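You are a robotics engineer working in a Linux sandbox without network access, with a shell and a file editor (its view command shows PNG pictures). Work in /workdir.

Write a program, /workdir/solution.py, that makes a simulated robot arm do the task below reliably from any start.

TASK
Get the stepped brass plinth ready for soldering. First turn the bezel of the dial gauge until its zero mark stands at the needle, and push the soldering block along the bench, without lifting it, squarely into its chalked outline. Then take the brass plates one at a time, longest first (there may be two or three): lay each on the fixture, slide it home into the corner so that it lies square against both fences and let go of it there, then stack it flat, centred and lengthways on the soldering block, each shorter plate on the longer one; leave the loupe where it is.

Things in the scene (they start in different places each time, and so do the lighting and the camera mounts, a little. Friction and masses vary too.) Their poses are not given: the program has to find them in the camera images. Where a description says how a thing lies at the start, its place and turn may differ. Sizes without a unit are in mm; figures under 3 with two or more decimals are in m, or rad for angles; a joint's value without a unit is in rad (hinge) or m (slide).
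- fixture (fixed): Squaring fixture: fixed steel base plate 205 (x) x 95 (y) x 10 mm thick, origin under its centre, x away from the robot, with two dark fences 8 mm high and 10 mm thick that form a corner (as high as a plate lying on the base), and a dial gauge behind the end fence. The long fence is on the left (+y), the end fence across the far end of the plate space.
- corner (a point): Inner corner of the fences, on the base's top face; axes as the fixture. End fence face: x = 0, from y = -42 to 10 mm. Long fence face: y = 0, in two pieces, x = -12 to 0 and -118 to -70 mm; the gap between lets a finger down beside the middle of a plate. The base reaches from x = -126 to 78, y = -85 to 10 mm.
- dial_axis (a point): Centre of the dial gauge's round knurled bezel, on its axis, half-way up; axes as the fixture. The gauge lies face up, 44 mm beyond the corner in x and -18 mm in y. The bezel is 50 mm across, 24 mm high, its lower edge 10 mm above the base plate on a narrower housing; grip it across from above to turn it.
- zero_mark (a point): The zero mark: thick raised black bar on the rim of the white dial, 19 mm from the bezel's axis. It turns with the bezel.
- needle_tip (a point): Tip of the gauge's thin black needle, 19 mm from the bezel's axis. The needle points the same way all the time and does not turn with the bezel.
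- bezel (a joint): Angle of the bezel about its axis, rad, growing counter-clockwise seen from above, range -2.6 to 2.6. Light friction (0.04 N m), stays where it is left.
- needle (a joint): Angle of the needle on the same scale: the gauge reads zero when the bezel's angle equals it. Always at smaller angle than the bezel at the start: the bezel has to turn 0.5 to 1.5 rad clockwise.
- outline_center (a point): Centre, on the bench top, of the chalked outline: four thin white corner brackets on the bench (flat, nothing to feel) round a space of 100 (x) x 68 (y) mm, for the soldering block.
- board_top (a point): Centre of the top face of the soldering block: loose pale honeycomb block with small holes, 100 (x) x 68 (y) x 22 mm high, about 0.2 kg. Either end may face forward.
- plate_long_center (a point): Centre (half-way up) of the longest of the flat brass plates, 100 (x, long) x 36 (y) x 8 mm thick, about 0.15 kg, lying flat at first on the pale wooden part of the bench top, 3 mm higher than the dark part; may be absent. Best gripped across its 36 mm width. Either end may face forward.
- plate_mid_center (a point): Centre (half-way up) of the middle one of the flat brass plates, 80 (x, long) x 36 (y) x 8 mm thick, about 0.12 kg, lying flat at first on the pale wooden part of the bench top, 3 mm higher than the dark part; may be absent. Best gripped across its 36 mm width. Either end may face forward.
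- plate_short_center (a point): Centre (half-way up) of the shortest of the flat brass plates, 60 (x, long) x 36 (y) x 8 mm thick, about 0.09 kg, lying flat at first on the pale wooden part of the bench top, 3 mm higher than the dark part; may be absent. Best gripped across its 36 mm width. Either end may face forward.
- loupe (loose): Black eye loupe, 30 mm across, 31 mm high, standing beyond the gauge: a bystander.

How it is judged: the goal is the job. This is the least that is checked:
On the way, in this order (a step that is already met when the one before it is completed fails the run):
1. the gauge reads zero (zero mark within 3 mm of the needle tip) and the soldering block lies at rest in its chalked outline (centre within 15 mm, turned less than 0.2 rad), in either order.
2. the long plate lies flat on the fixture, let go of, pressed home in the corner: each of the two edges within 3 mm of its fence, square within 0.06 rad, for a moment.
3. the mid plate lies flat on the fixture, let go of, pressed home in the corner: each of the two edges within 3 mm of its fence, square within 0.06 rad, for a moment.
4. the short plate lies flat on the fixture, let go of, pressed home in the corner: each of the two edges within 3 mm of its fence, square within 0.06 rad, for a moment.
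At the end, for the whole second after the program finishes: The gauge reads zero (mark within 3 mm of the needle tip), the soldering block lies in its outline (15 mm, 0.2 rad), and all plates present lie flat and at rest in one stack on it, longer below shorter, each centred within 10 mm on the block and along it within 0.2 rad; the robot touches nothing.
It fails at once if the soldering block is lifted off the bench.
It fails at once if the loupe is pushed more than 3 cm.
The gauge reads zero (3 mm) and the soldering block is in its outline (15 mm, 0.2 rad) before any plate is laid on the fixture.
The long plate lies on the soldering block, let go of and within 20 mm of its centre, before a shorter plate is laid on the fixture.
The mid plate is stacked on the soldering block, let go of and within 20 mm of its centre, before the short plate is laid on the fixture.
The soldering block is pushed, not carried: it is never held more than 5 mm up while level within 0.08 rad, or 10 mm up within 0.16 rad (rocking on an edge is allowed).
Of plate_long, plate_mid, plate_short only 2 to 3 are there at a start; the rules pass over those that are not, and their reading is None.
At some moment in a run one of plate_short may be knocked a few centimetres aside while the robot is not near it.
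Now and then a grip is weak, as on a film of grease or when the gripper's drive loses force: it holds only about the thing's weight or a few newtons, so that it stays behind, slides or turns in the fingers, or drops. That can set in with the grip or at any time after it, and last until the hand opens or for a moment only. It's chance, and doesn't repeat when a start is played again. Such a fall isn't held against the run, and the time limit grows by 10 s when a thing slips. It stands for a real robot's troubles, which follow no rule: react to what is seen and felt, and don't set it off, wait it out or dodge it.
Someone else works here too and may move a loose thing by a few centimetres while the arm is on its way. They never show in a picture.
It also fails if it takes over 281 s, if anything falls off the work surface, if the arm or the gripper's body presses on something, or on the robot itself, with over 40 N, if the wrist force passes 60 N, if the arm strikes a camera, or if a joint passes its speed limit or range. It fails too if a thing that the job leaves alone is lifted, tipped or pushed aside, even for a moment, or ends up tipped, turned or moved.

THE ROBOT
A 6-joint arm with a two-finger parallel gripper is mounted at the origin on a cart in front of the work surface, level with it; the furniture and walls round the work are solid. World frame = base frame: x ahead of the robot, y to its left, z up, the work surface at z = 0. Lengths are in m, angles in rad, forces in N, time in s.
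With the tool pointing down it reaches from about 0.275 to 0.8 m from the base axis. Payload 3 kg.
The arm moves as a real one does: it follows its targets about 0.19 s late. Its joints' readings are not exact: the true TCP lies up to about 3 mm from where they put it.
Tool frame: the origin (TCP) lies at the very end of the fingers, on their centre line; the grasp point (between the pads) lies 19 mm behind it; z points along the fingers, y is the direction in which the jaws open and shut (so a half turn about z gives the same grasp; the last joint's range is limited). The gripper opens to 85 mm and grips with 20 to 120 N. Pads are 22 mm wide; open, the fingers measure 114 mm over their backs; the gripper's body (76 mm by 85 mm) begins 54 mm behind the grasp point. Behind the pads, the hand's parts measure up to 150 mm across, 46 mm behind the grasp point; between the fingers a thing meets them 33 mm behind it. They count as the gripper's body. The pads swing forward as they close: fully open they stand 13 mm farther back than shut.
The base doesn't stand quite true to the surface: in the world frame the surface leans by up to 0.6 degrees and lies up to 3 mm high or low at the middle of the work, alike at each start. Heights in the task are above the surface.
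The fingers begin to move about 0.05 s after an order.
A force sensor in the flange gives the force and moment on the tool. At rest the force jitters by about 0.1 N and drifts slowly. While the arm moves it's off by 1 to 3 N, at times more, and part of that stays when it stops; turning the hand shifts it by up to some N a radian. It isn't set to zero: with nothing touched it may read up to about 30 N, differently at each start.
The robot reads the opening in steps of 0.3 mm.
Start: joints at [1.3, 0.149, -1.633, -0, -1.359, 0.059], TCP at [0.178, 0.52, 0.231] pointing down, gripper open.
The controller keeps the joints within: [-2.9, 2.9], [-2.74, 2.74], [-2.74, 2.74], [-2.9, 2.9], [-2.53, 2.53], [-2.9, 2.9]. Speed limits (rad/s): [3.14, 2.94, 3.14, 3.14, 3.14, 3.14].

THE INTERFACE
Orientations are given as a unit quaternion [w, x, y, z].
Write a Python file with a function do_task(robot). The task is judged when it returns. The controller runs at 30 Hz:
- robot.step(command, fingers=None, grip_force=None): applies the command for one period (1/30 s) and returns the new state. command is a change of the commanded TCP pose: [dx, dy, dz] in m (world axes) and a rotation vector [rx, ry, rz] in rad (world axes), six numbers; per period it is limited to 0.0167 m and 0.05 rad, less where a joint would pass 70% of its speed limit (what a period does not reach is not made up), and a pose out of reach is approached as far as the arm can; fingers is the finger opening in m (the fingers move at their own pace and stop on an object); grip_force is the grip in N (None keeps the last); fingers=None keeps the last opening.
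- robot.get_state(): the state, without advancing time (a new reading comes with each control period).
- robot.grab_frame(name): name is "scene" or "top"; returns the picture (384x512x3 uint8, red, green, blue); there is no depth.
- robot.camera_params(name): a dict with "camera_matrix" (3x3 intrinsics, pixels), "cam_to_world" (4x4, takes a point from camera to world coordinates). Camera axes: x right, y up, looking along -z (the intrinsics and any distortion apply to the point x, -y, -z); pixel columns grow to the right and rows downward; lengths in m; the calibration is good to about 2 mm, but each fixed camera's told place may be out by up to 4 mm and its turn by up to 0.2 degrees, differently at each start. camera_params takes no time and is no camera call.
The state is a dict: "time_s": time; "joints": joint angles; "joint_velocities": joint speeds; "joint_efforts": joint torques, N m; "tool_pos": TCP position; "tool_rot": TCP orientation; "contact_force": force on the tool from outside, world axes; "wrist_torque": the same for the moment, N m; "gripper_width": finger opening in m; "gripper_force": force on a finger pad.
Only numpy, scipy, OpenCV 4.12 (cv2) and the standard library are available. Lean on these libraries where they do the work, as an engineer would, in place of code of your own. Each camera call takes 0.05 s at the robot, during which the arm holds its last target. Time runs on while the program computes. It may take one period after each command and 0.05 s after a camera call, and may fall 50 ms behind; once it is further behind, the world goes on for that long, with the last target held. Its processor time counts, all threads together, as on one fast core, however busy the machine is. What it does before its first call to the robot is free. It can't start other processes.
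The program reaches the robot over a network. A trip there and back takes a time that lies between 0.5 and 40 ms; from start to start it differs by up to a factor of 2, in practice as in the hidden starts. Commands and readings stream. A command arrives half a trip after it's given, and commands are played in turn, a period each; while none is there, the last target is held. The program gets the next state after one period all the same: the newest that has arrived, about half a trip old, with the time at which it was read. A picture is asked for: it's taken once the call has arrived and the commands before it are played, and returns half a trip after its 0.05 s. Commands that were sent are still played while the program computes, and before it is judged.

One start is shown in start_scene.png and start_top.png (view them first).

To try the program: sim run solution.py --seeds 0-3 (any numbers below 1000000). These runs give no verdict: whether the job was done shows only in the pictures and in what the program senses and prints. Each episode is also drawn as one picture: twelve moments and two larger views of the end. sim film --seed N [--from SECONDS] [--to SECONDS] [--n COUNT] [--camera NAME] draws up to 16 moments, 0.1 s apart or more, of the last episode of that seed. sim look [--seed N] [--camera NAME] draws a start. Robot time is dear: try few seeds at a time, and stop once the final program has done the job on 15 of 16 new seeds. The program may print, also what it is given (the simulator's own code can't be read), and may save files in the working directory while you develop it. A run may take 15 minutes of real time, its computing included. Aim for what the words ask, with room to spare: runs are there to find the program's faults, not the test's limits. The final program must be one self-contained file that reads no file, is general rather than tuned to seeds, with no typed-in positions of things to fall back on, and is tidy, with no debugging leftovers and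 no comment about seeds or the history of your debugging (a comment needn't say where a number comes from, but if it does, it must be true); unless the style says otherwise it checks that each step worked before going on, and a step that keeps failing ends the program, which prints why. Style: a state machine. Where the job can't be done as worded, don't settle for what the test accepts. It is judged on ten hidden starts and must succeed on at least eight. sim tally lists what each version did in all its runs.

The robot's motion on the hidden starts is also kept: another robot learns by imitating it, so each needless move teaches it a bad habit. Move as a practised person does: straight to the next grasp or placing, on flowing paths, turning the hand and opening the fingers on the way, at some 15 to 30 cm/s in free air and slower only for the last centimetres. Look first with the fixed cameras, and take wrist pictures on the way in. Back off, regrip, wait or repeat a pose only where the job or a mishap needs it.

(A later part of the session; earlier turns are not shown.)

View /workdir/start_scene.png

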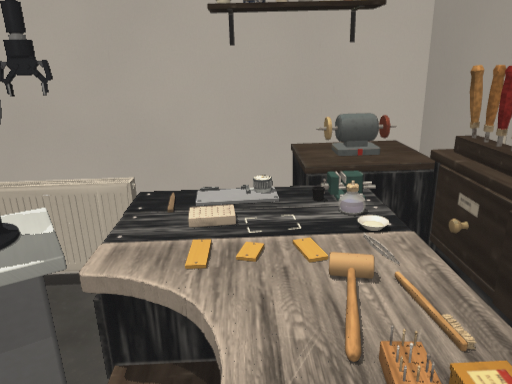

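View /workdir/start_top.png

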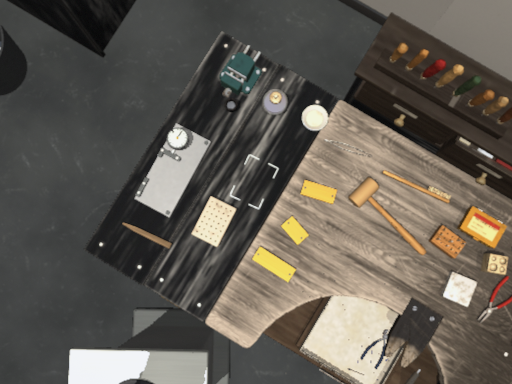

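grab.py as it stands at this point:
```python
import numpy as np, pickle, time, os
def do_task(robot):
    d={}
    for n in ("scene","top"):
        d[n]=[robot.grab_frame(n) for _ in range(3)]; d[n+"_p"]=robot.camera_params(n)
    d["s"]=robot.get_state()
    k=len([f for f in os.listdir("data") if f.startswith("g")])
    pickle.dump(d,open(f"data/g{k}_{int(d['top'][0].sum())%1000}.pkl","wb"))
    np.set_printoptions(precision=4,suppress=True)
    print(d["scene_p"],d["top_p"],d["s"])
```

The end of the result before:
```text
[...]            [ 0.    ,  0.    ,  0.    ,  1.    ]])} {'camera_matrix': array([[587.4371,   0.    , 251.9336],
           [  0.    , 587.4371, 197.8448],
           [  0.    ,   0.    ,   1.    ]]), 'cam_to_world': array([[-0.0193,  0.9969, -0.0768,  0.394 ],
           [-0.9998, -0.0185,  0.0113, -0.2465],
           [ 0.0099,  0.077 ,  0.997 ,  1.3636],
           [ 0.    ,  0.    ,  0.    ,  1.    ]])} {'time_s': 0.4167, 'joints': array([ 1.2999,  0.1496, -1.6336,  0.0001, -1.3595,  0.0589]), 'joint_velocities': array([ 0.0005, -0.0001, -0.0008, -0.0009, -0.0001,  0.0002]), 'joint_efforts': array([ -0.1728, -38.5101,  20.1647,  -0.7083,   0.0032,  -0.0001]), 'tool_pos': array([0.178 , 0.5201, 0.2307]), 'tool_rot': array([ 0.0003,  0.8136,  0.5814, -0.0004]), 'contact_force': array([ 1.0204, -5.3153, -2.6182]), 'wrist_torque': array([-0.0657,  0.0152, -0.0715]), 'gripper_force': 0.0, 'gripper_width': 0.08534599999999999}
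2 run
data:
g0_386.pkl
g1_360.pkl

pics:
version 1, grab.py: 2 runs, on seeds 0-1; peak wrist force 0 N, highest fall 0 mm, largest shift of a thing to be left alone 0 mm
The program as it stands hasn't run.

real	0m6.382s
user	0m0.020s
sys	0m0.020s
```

```bash
cd /workdir; sim run grab.py --seeds 2-15 | grep -c ran; ls data pics; sim look --seed 0; ls pics; cat > m.py <<'E'
import pickle,glob,cv2,numpy as np
D=[pickle.load(open(f,'rb')) for f in sorted(glob.glob('data/g*'),key=lambda f:int(f[6:].split('_')[0]))]
if __name__=="__main__":
    im=np.vstack([np.hstack([D[i*3+j]['top'][0] for j in range(3)]) for i in range(3)])
    cv2.imwrite('v1.png',im[...,::-1])
    im=np.vstack([np.hstack([D[i*3+j]['scene'][0] for j in range(3)]) for i in range(3)])
    cv2.imwrite('v2.png',im[...,::-1])
    for d in D: print(np.std(d['top'][0].astype(float)-d['top'][1]), d['top_p'].keys())
E
python3 m.py
```

View /workdir/v1.png

View /workdir/v2.png

```text
14
data:
g0_386.pkl
g10_432.pkl
g11_66.pkl
g12_787.pkl
g13_384.pkl
g14_264.pkl
g15_67.pkl
g1_360.pkl
g2_267.pkl
g3_853.pkl
g4_458.pkl
g5_946.pkl
g6_773.pkl
g7_301.pkl
g8_171.pkl
g9_986.pkl

pics:
picture: /workdir/pics/look_1.png
look_1.png
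0.7027963301165648 dict_keys(['camera_matrix', 'cam_to_world'])
0.6817170323920676 dict_keys(['camera_matrix', 'cam_to_world'])
0.6954396954676932 dict_keys(['camera_matrix', 'cam_to_world'])
0.7070414739704382 dict_keys(['camera_matrix', 'cam_to_world'])
0.7718311708909326 dict_keys(['camera_matrix', 'cam_to_world'])
0.7463141098432288 dict_keys(['camera_matrix', 'cam_to_world'])
0.727847471712058 dict_keys(['camera_matrix', 'cam_to_world'])
0.7594389820587931 dict_keys(['camera_matrix', 'cam_to_world'])
0.7441390812746024 dict_keys(['camera_matrix', 'cam_to_world'])
0.7344114052764844 dict_keys(['camera_matrix', 'cam_to_world'])
0.7034371854295396 dict_keys(['camera_matrix', 'cam_to_world'])
0.7103251098871579 dict_keys(['camera_matrix', 'cam_to_world'])
0.7436012030065877 dict_keys(['camera_matrix', 'cam_to_world'])
0.6961970069016917 dict_keys(['camera_matrix', 'cam_to_world'])
0.7122698704027858 dict_keys(['camera_matrix', 'cam_to_world'])
0.7415797700308949 dict_keys(['camera_matrix', 'cam_to_world'])
```

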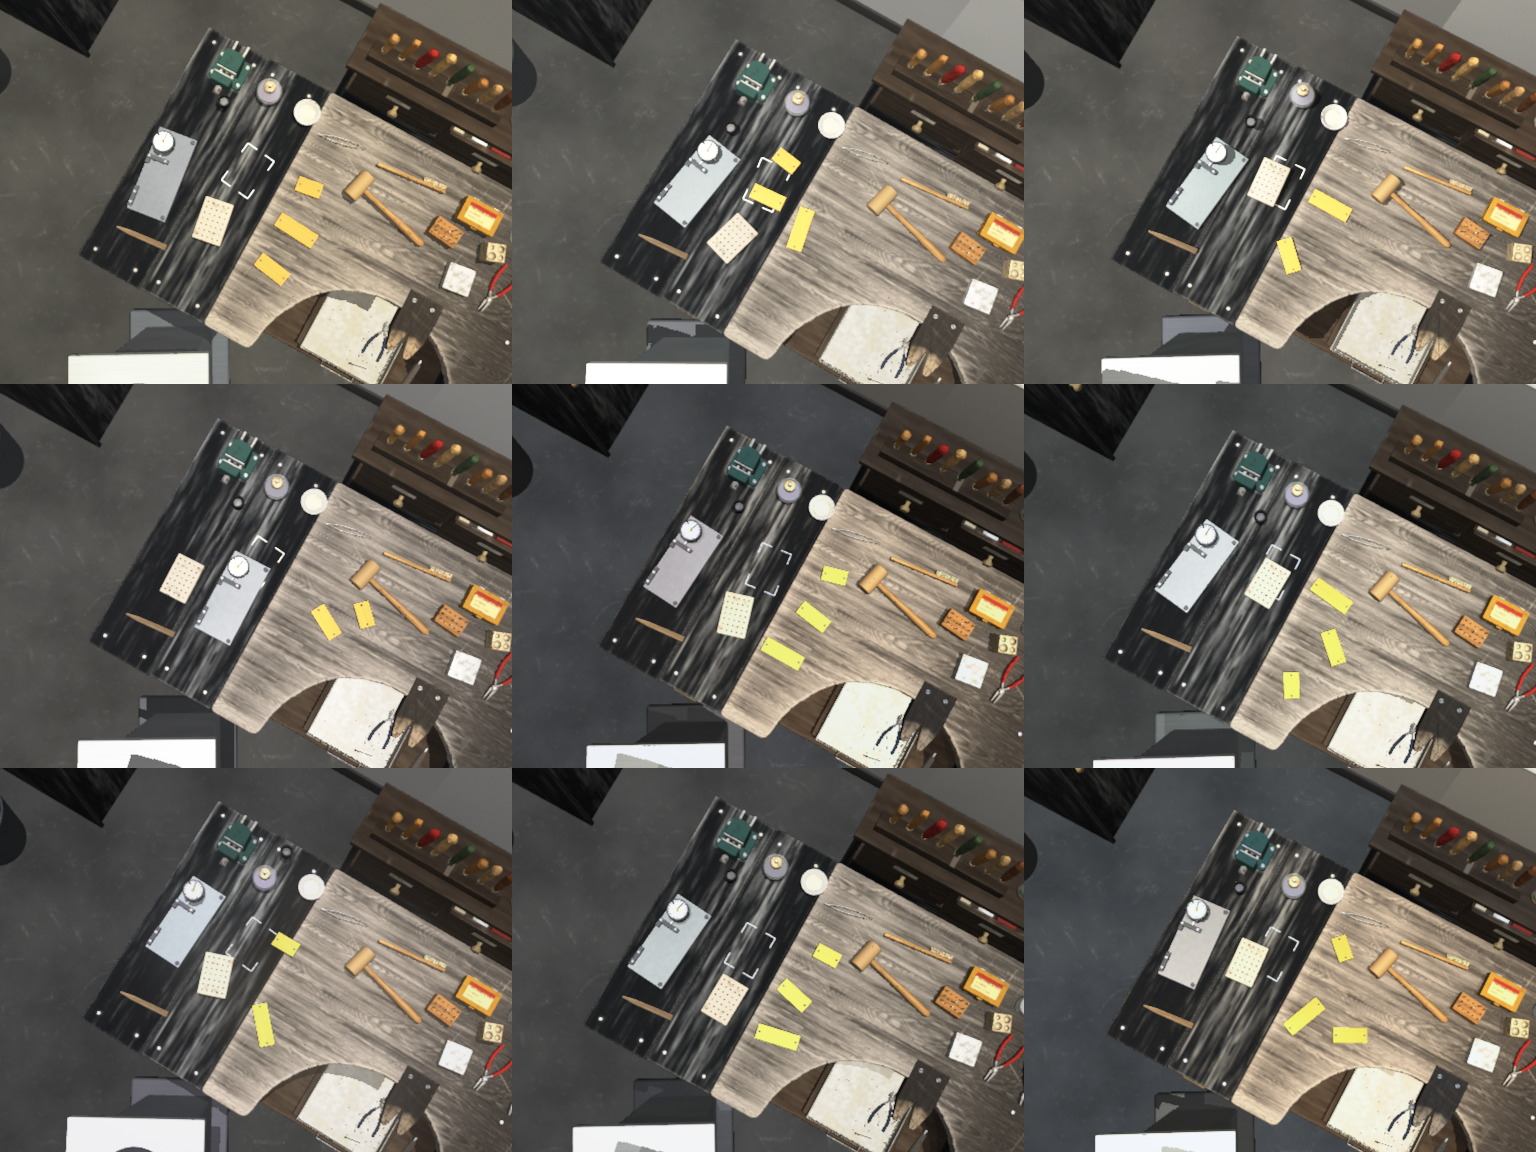

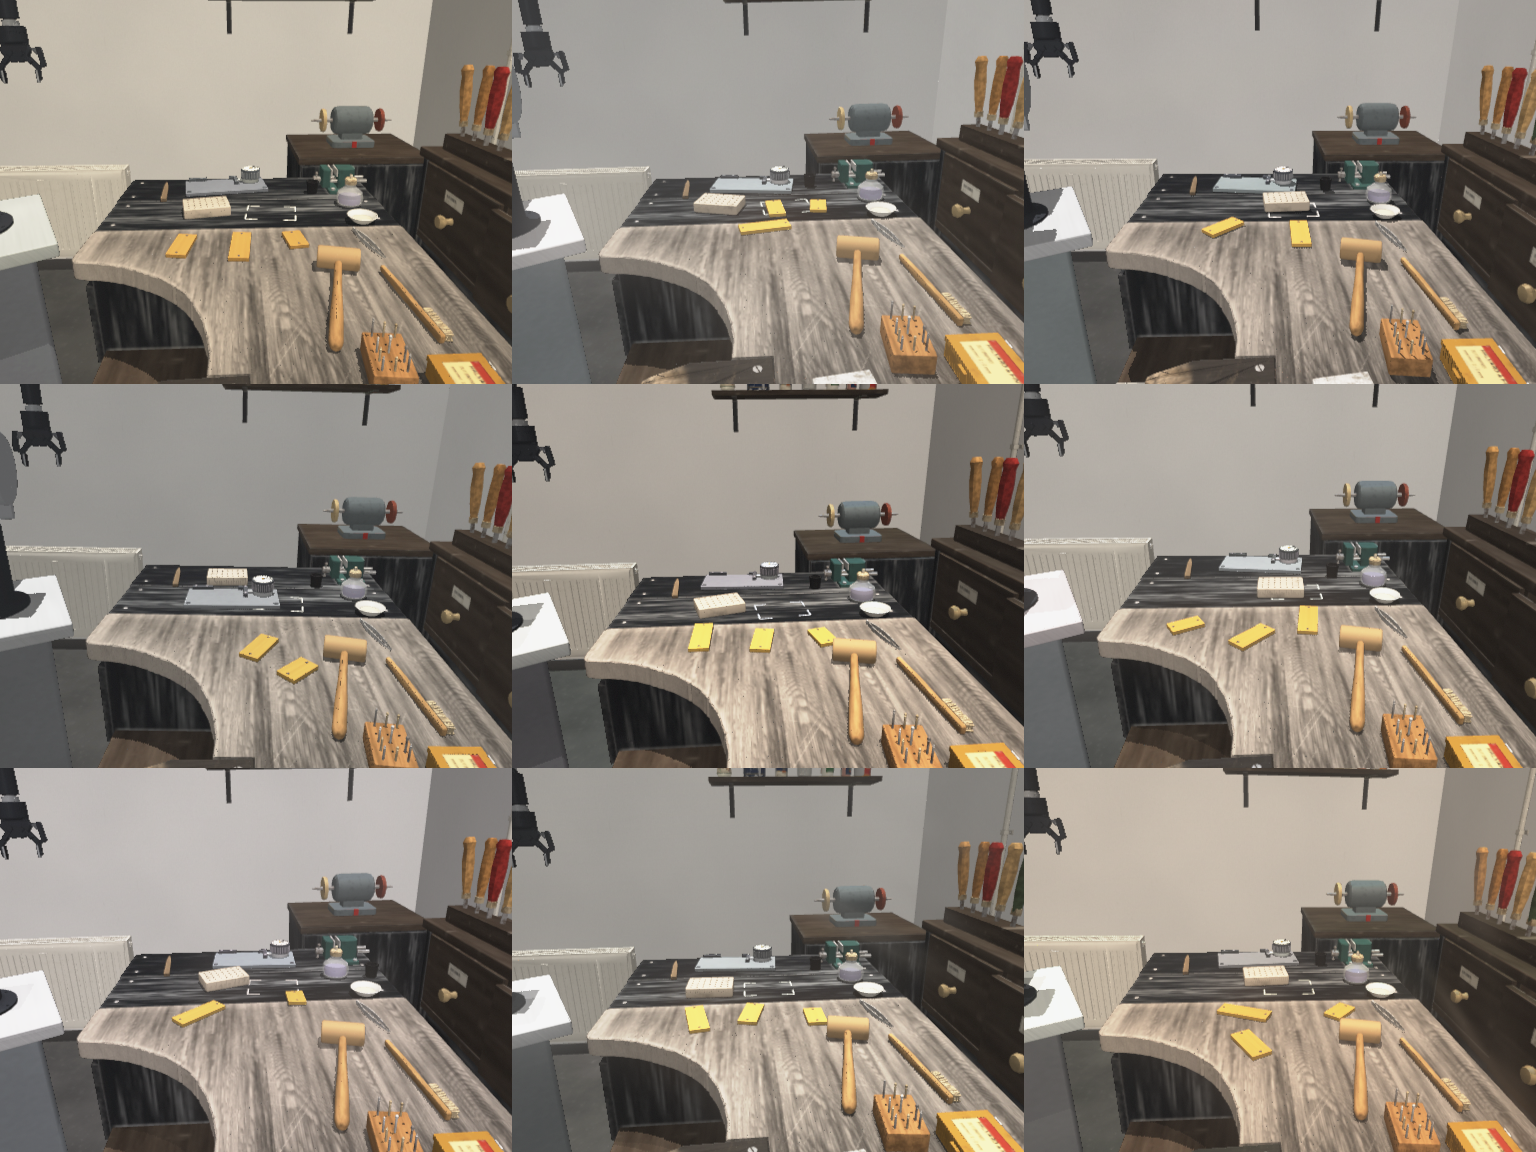

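```bash
cd /workdir; cat > v.py <<'E'
from m import *
def crop(d): return cv2.resize(d['top'][0][20:350,70:400],None,fx=1.5,fy=1.5,interpolation=cv2.INTER_CUBIC)
im=np.vstack([np.hstack([crop(D[i*4+j]) for j in range(4)]) for i in range(2,4)])
cv2.imwrite('v1.png',im[...,::-1])
im=np.hstack([cv2.resize(D[i]['top'][0][110:290,130:330],None,fx=4,fy=4,interpolation=cv2.INTER_CUBIC) for i in (1,3)])
cv2.imwrite('v2.png',im[...,::-1])
E
python3 v.py; sim look --seed 3 --camera top; python3 -c "
import cv2;print(cv2.imread('pics/look_1.png').shape,cv2.imread('pics/look_2.png').shape)"
```

View /workdir/v1.png

View /workdir/v2.png

View /workdir/pics/look_2.png

```text
picture: /workdir/pics/look_2.png
(384, 512, 3) (384, 512, 3)
```

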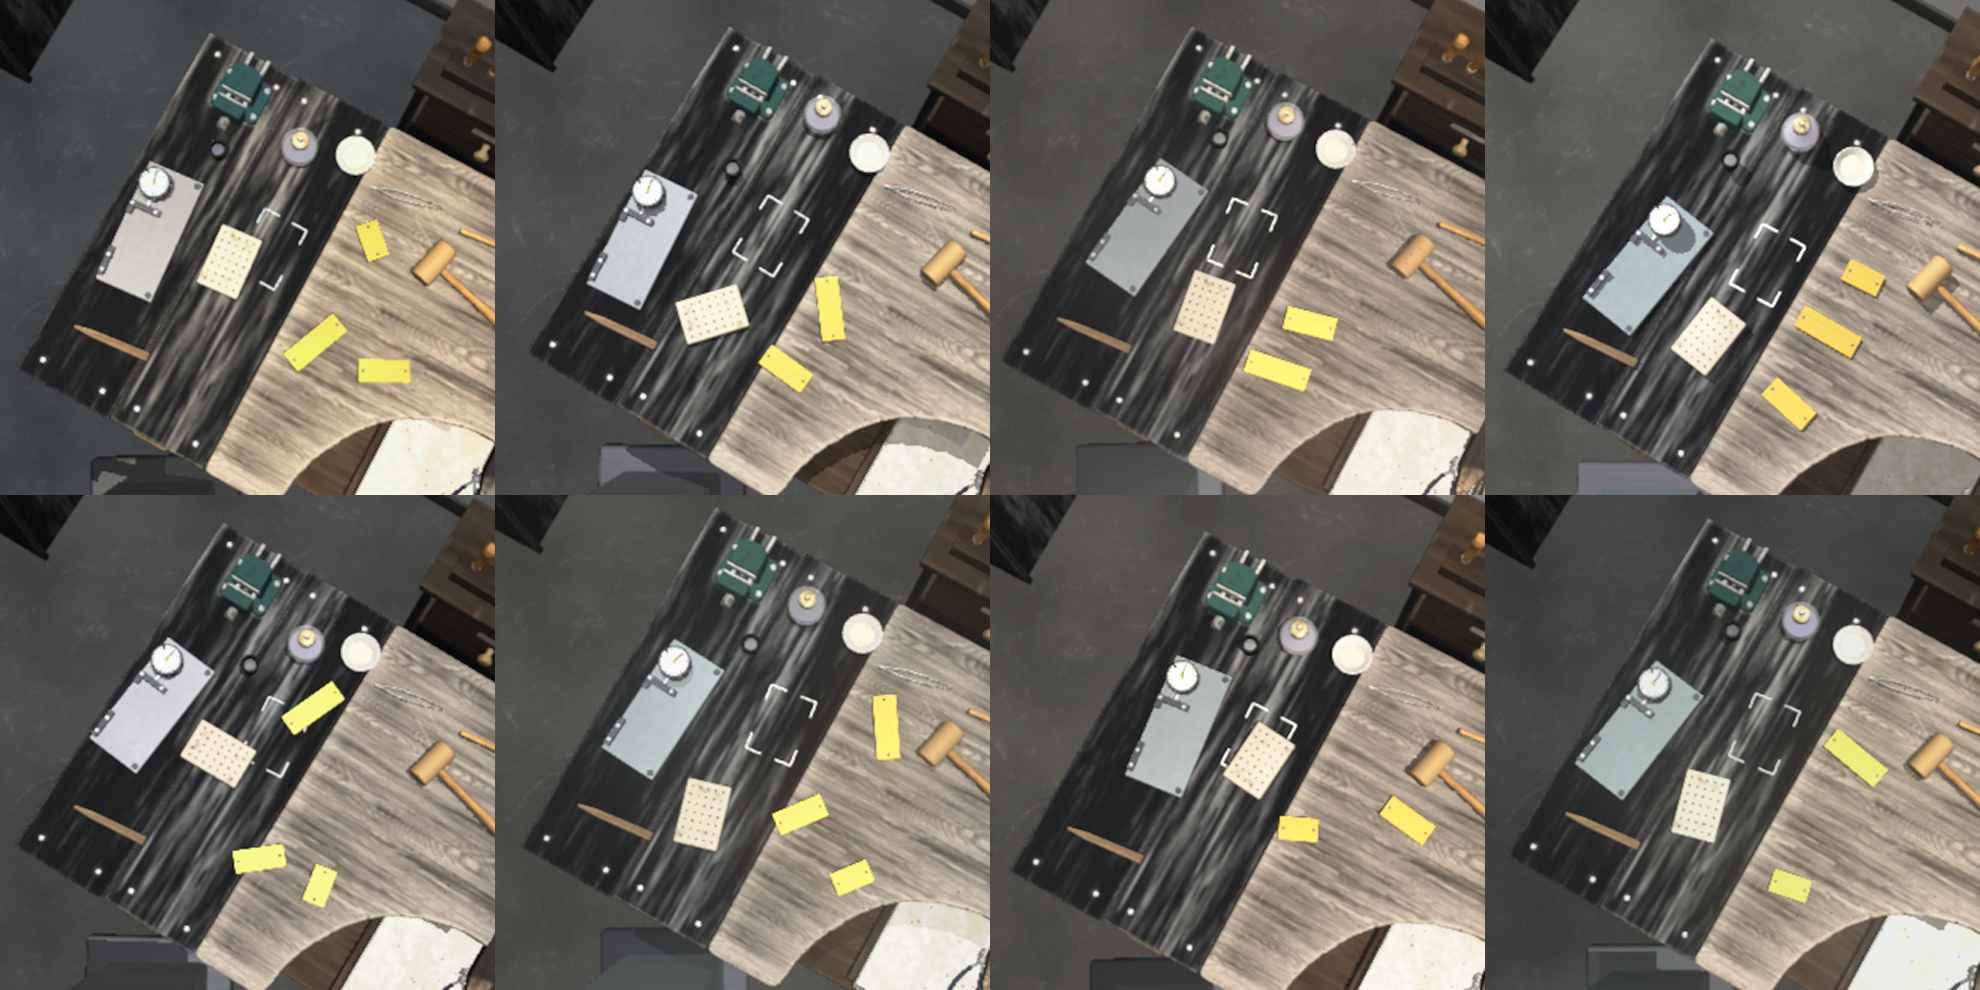

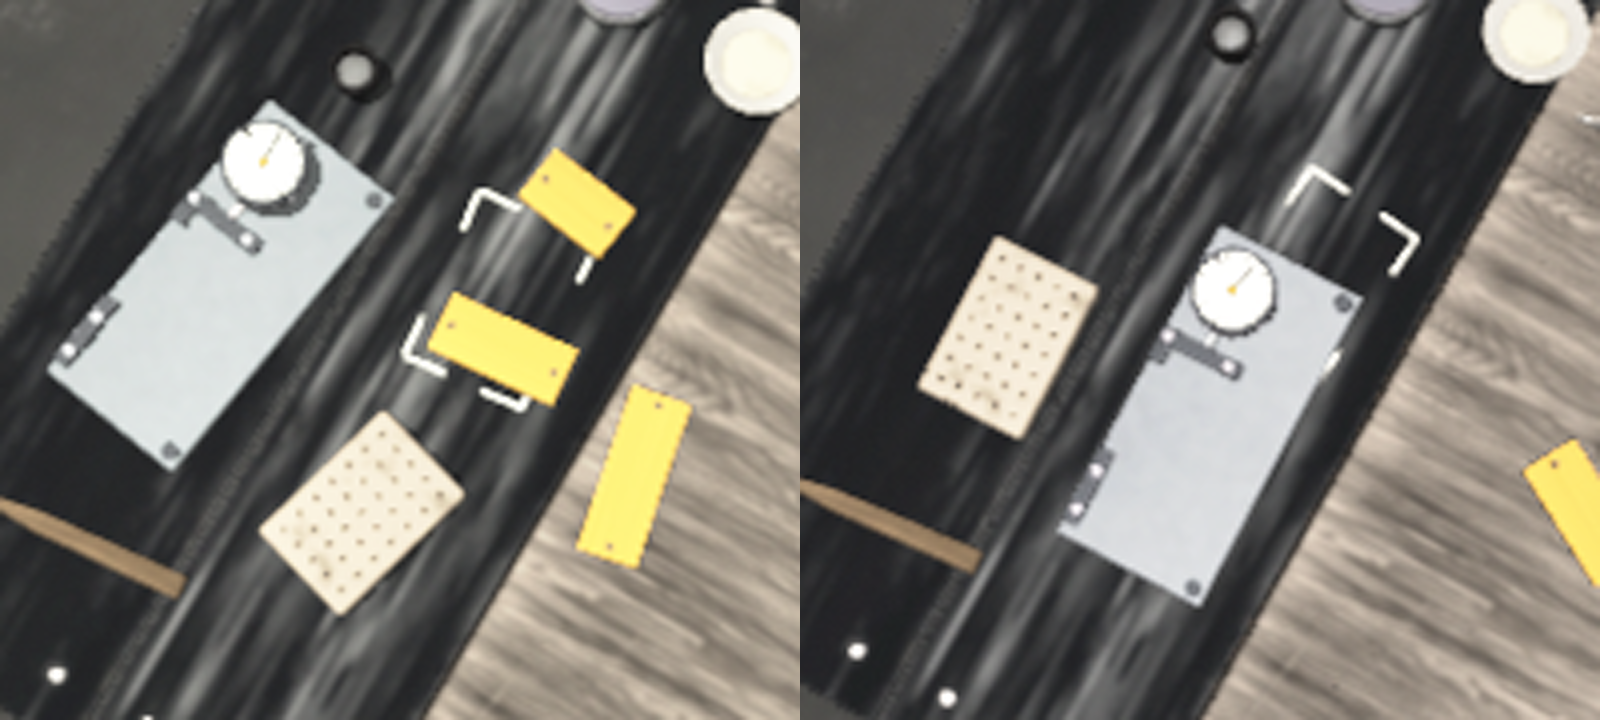

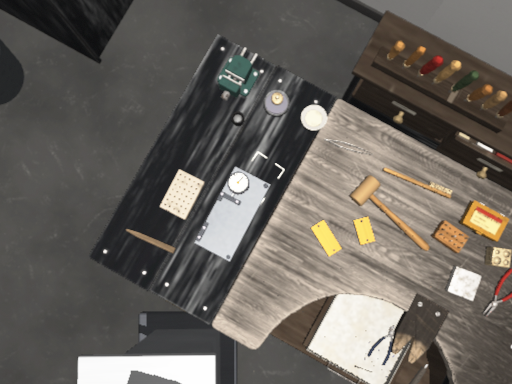

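```bash
cd /workdir; mkdir -p looks; time (for s in $(seq 16 75); do p=$(sim look --seed $s --camera top | awk '{print $2}'); cp $p looks/$s.png; done); cat > v.py <<'E'
import cv2,numpy as np
def crop(s):
    im=cv2.resize(cv2.imread(f'looks/{s}.png')[50:340,90:400],None,fx=1.05,fy=1.05); cv2.putText(im,str(s),(5,20),0,.7,(0,255,255),2); return im
for k in range(2):
    cv2.imwrite(f'v{k+1}.png',np.vstack([np.hstack([crop(16+30*k+i*6+j) for j in range(6)]) for i in range(5)]))
E
python3 v.py
```

View /workdir/v1.png

View /workdir/v2.png

```text

real	1m50.165s
user	0m1.546s
sys	0m0.403s
```

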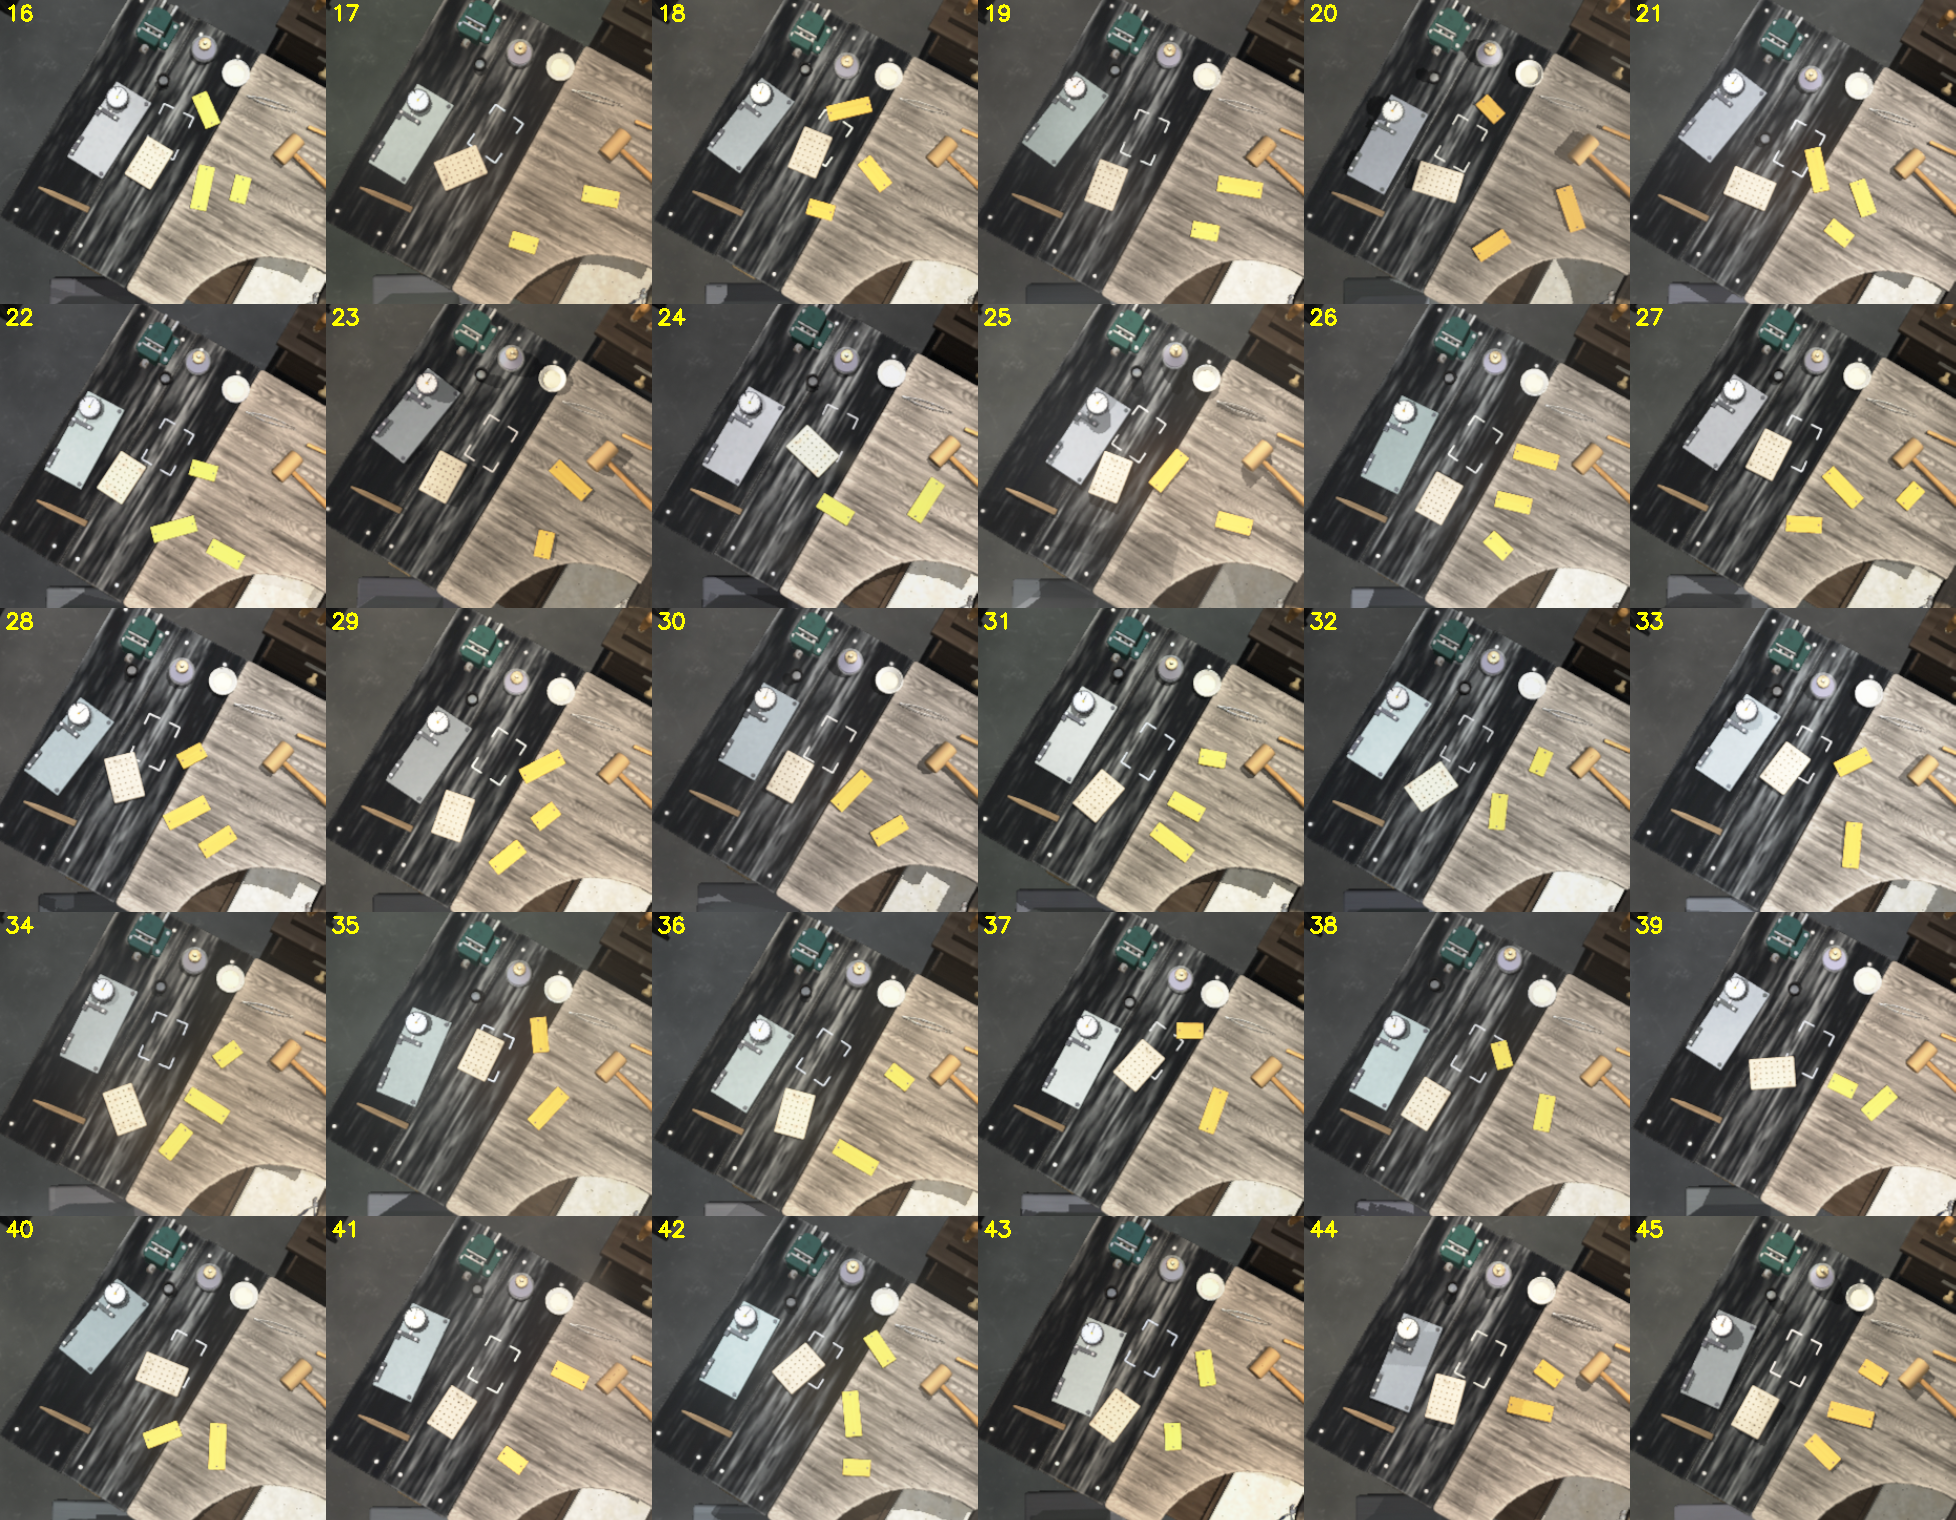

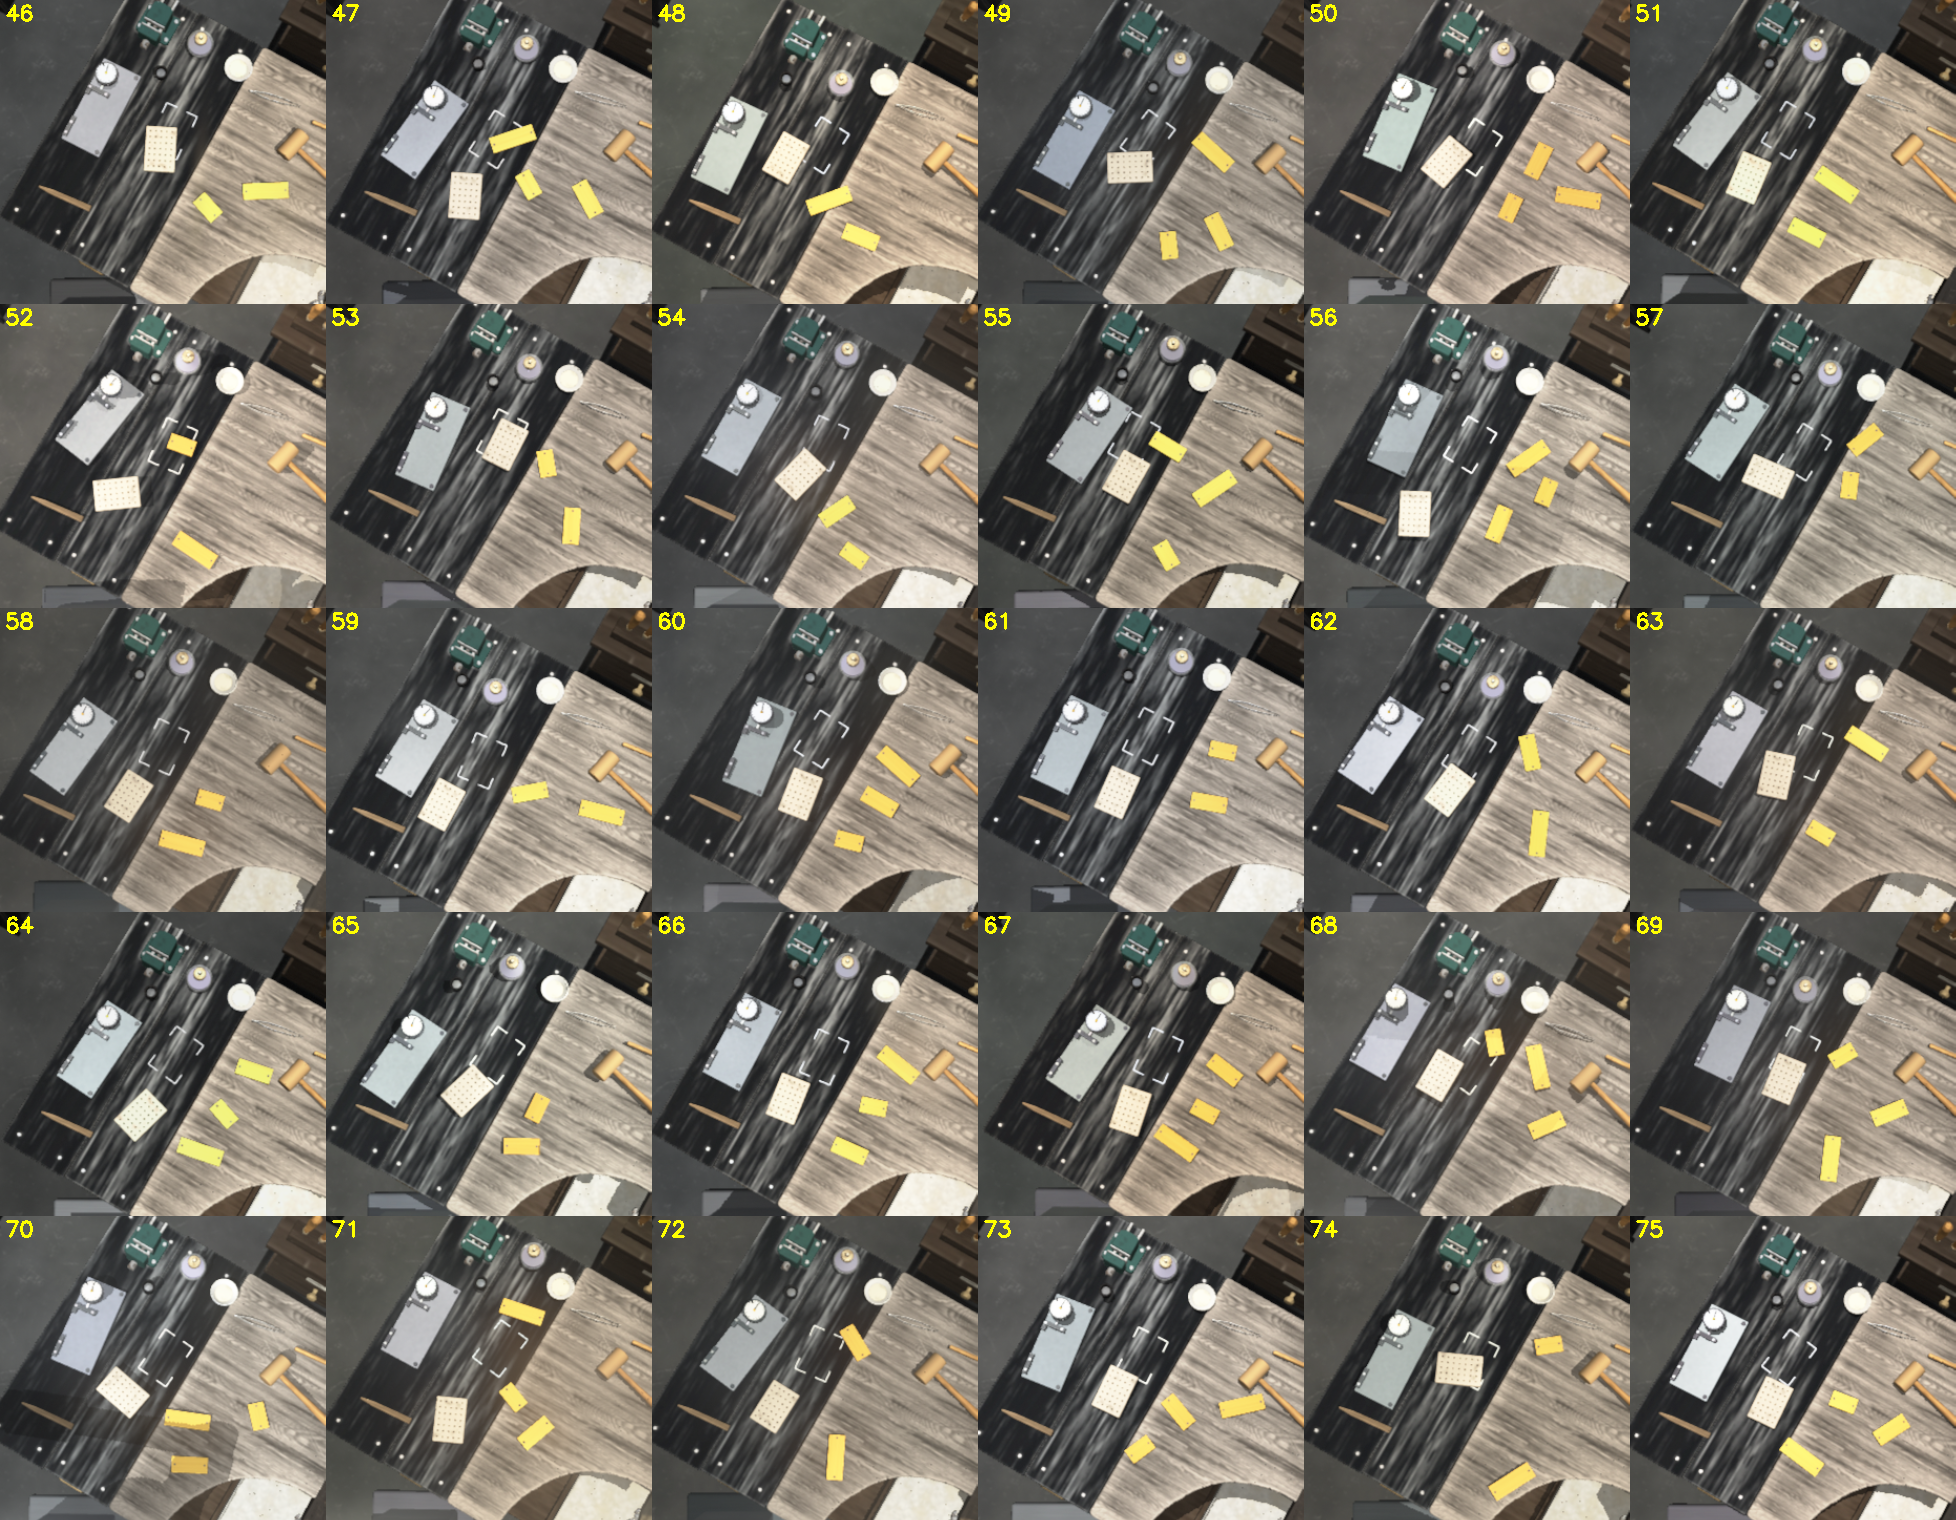

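```bash
cd /workdir; cat > v.py <<'E'
from m import *
T=[]
for d in D:
    im=np.mean(d['top'],0).astype(np.float32); g=im.min(2)
    k=np.zeros((27,27),np.float32); cv2.circle(k,(13,13),12,-1,-1); cv2.circle(k,(13,13),9,1,-1)
    r=cv2.filter2D(g,-1,k); r[:, 260:]=0; r[300:]=0
    y,x=np.unravel_index(r.argmax(),r.shape)
    T.append(cv2.resize(im[y-15:y+16,x-15:x+16],None,fx=10,fy=10,interpolation=cv2.INTER_NEAREST))
cv2.imwrite('v1.png',np.vstack([np.hstack(T[i*4:i*4+4]) for i in range(4)])[...,::-1])
R=[]
for im in [D[0]['top'][0][40:330,70:420],cv2.imread('looks/20.png')[40:330,70:420,::-1],D[8]['top'][0][40:330,70:420],D[0]['scene'][0][60:350,70:420],D[8]['scene'][0][60:350,70:420]]:
    f=im.astype(np.float32); r,g,b=f[...,0],f[...,1],f[...,2]
    c=lambda a:cv2.applyColorMap(np.clip(a,0,255).astype(np.uint8),cv2.COLORMAP_TURBO)
    R.append(np.hstack([im[...,::-1],c((g-b)*2),c((g-b)/(g+20)*400),c((2*g-b-r)/(g+20)*300+64),c(((g+r)/2-b)/(g+20)*800+64)]))
cv2.imwrite('v2.png',np.vstack(R))
E
python3 v.py
```

View /workdir/v1.png

View /workdir/v2.png

```text
[ WARN:0@0.349] global loadsave.cpp:1063 imwrite_ Unsupported depth image for selected encoder is fallbacked to CV_8U.
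```

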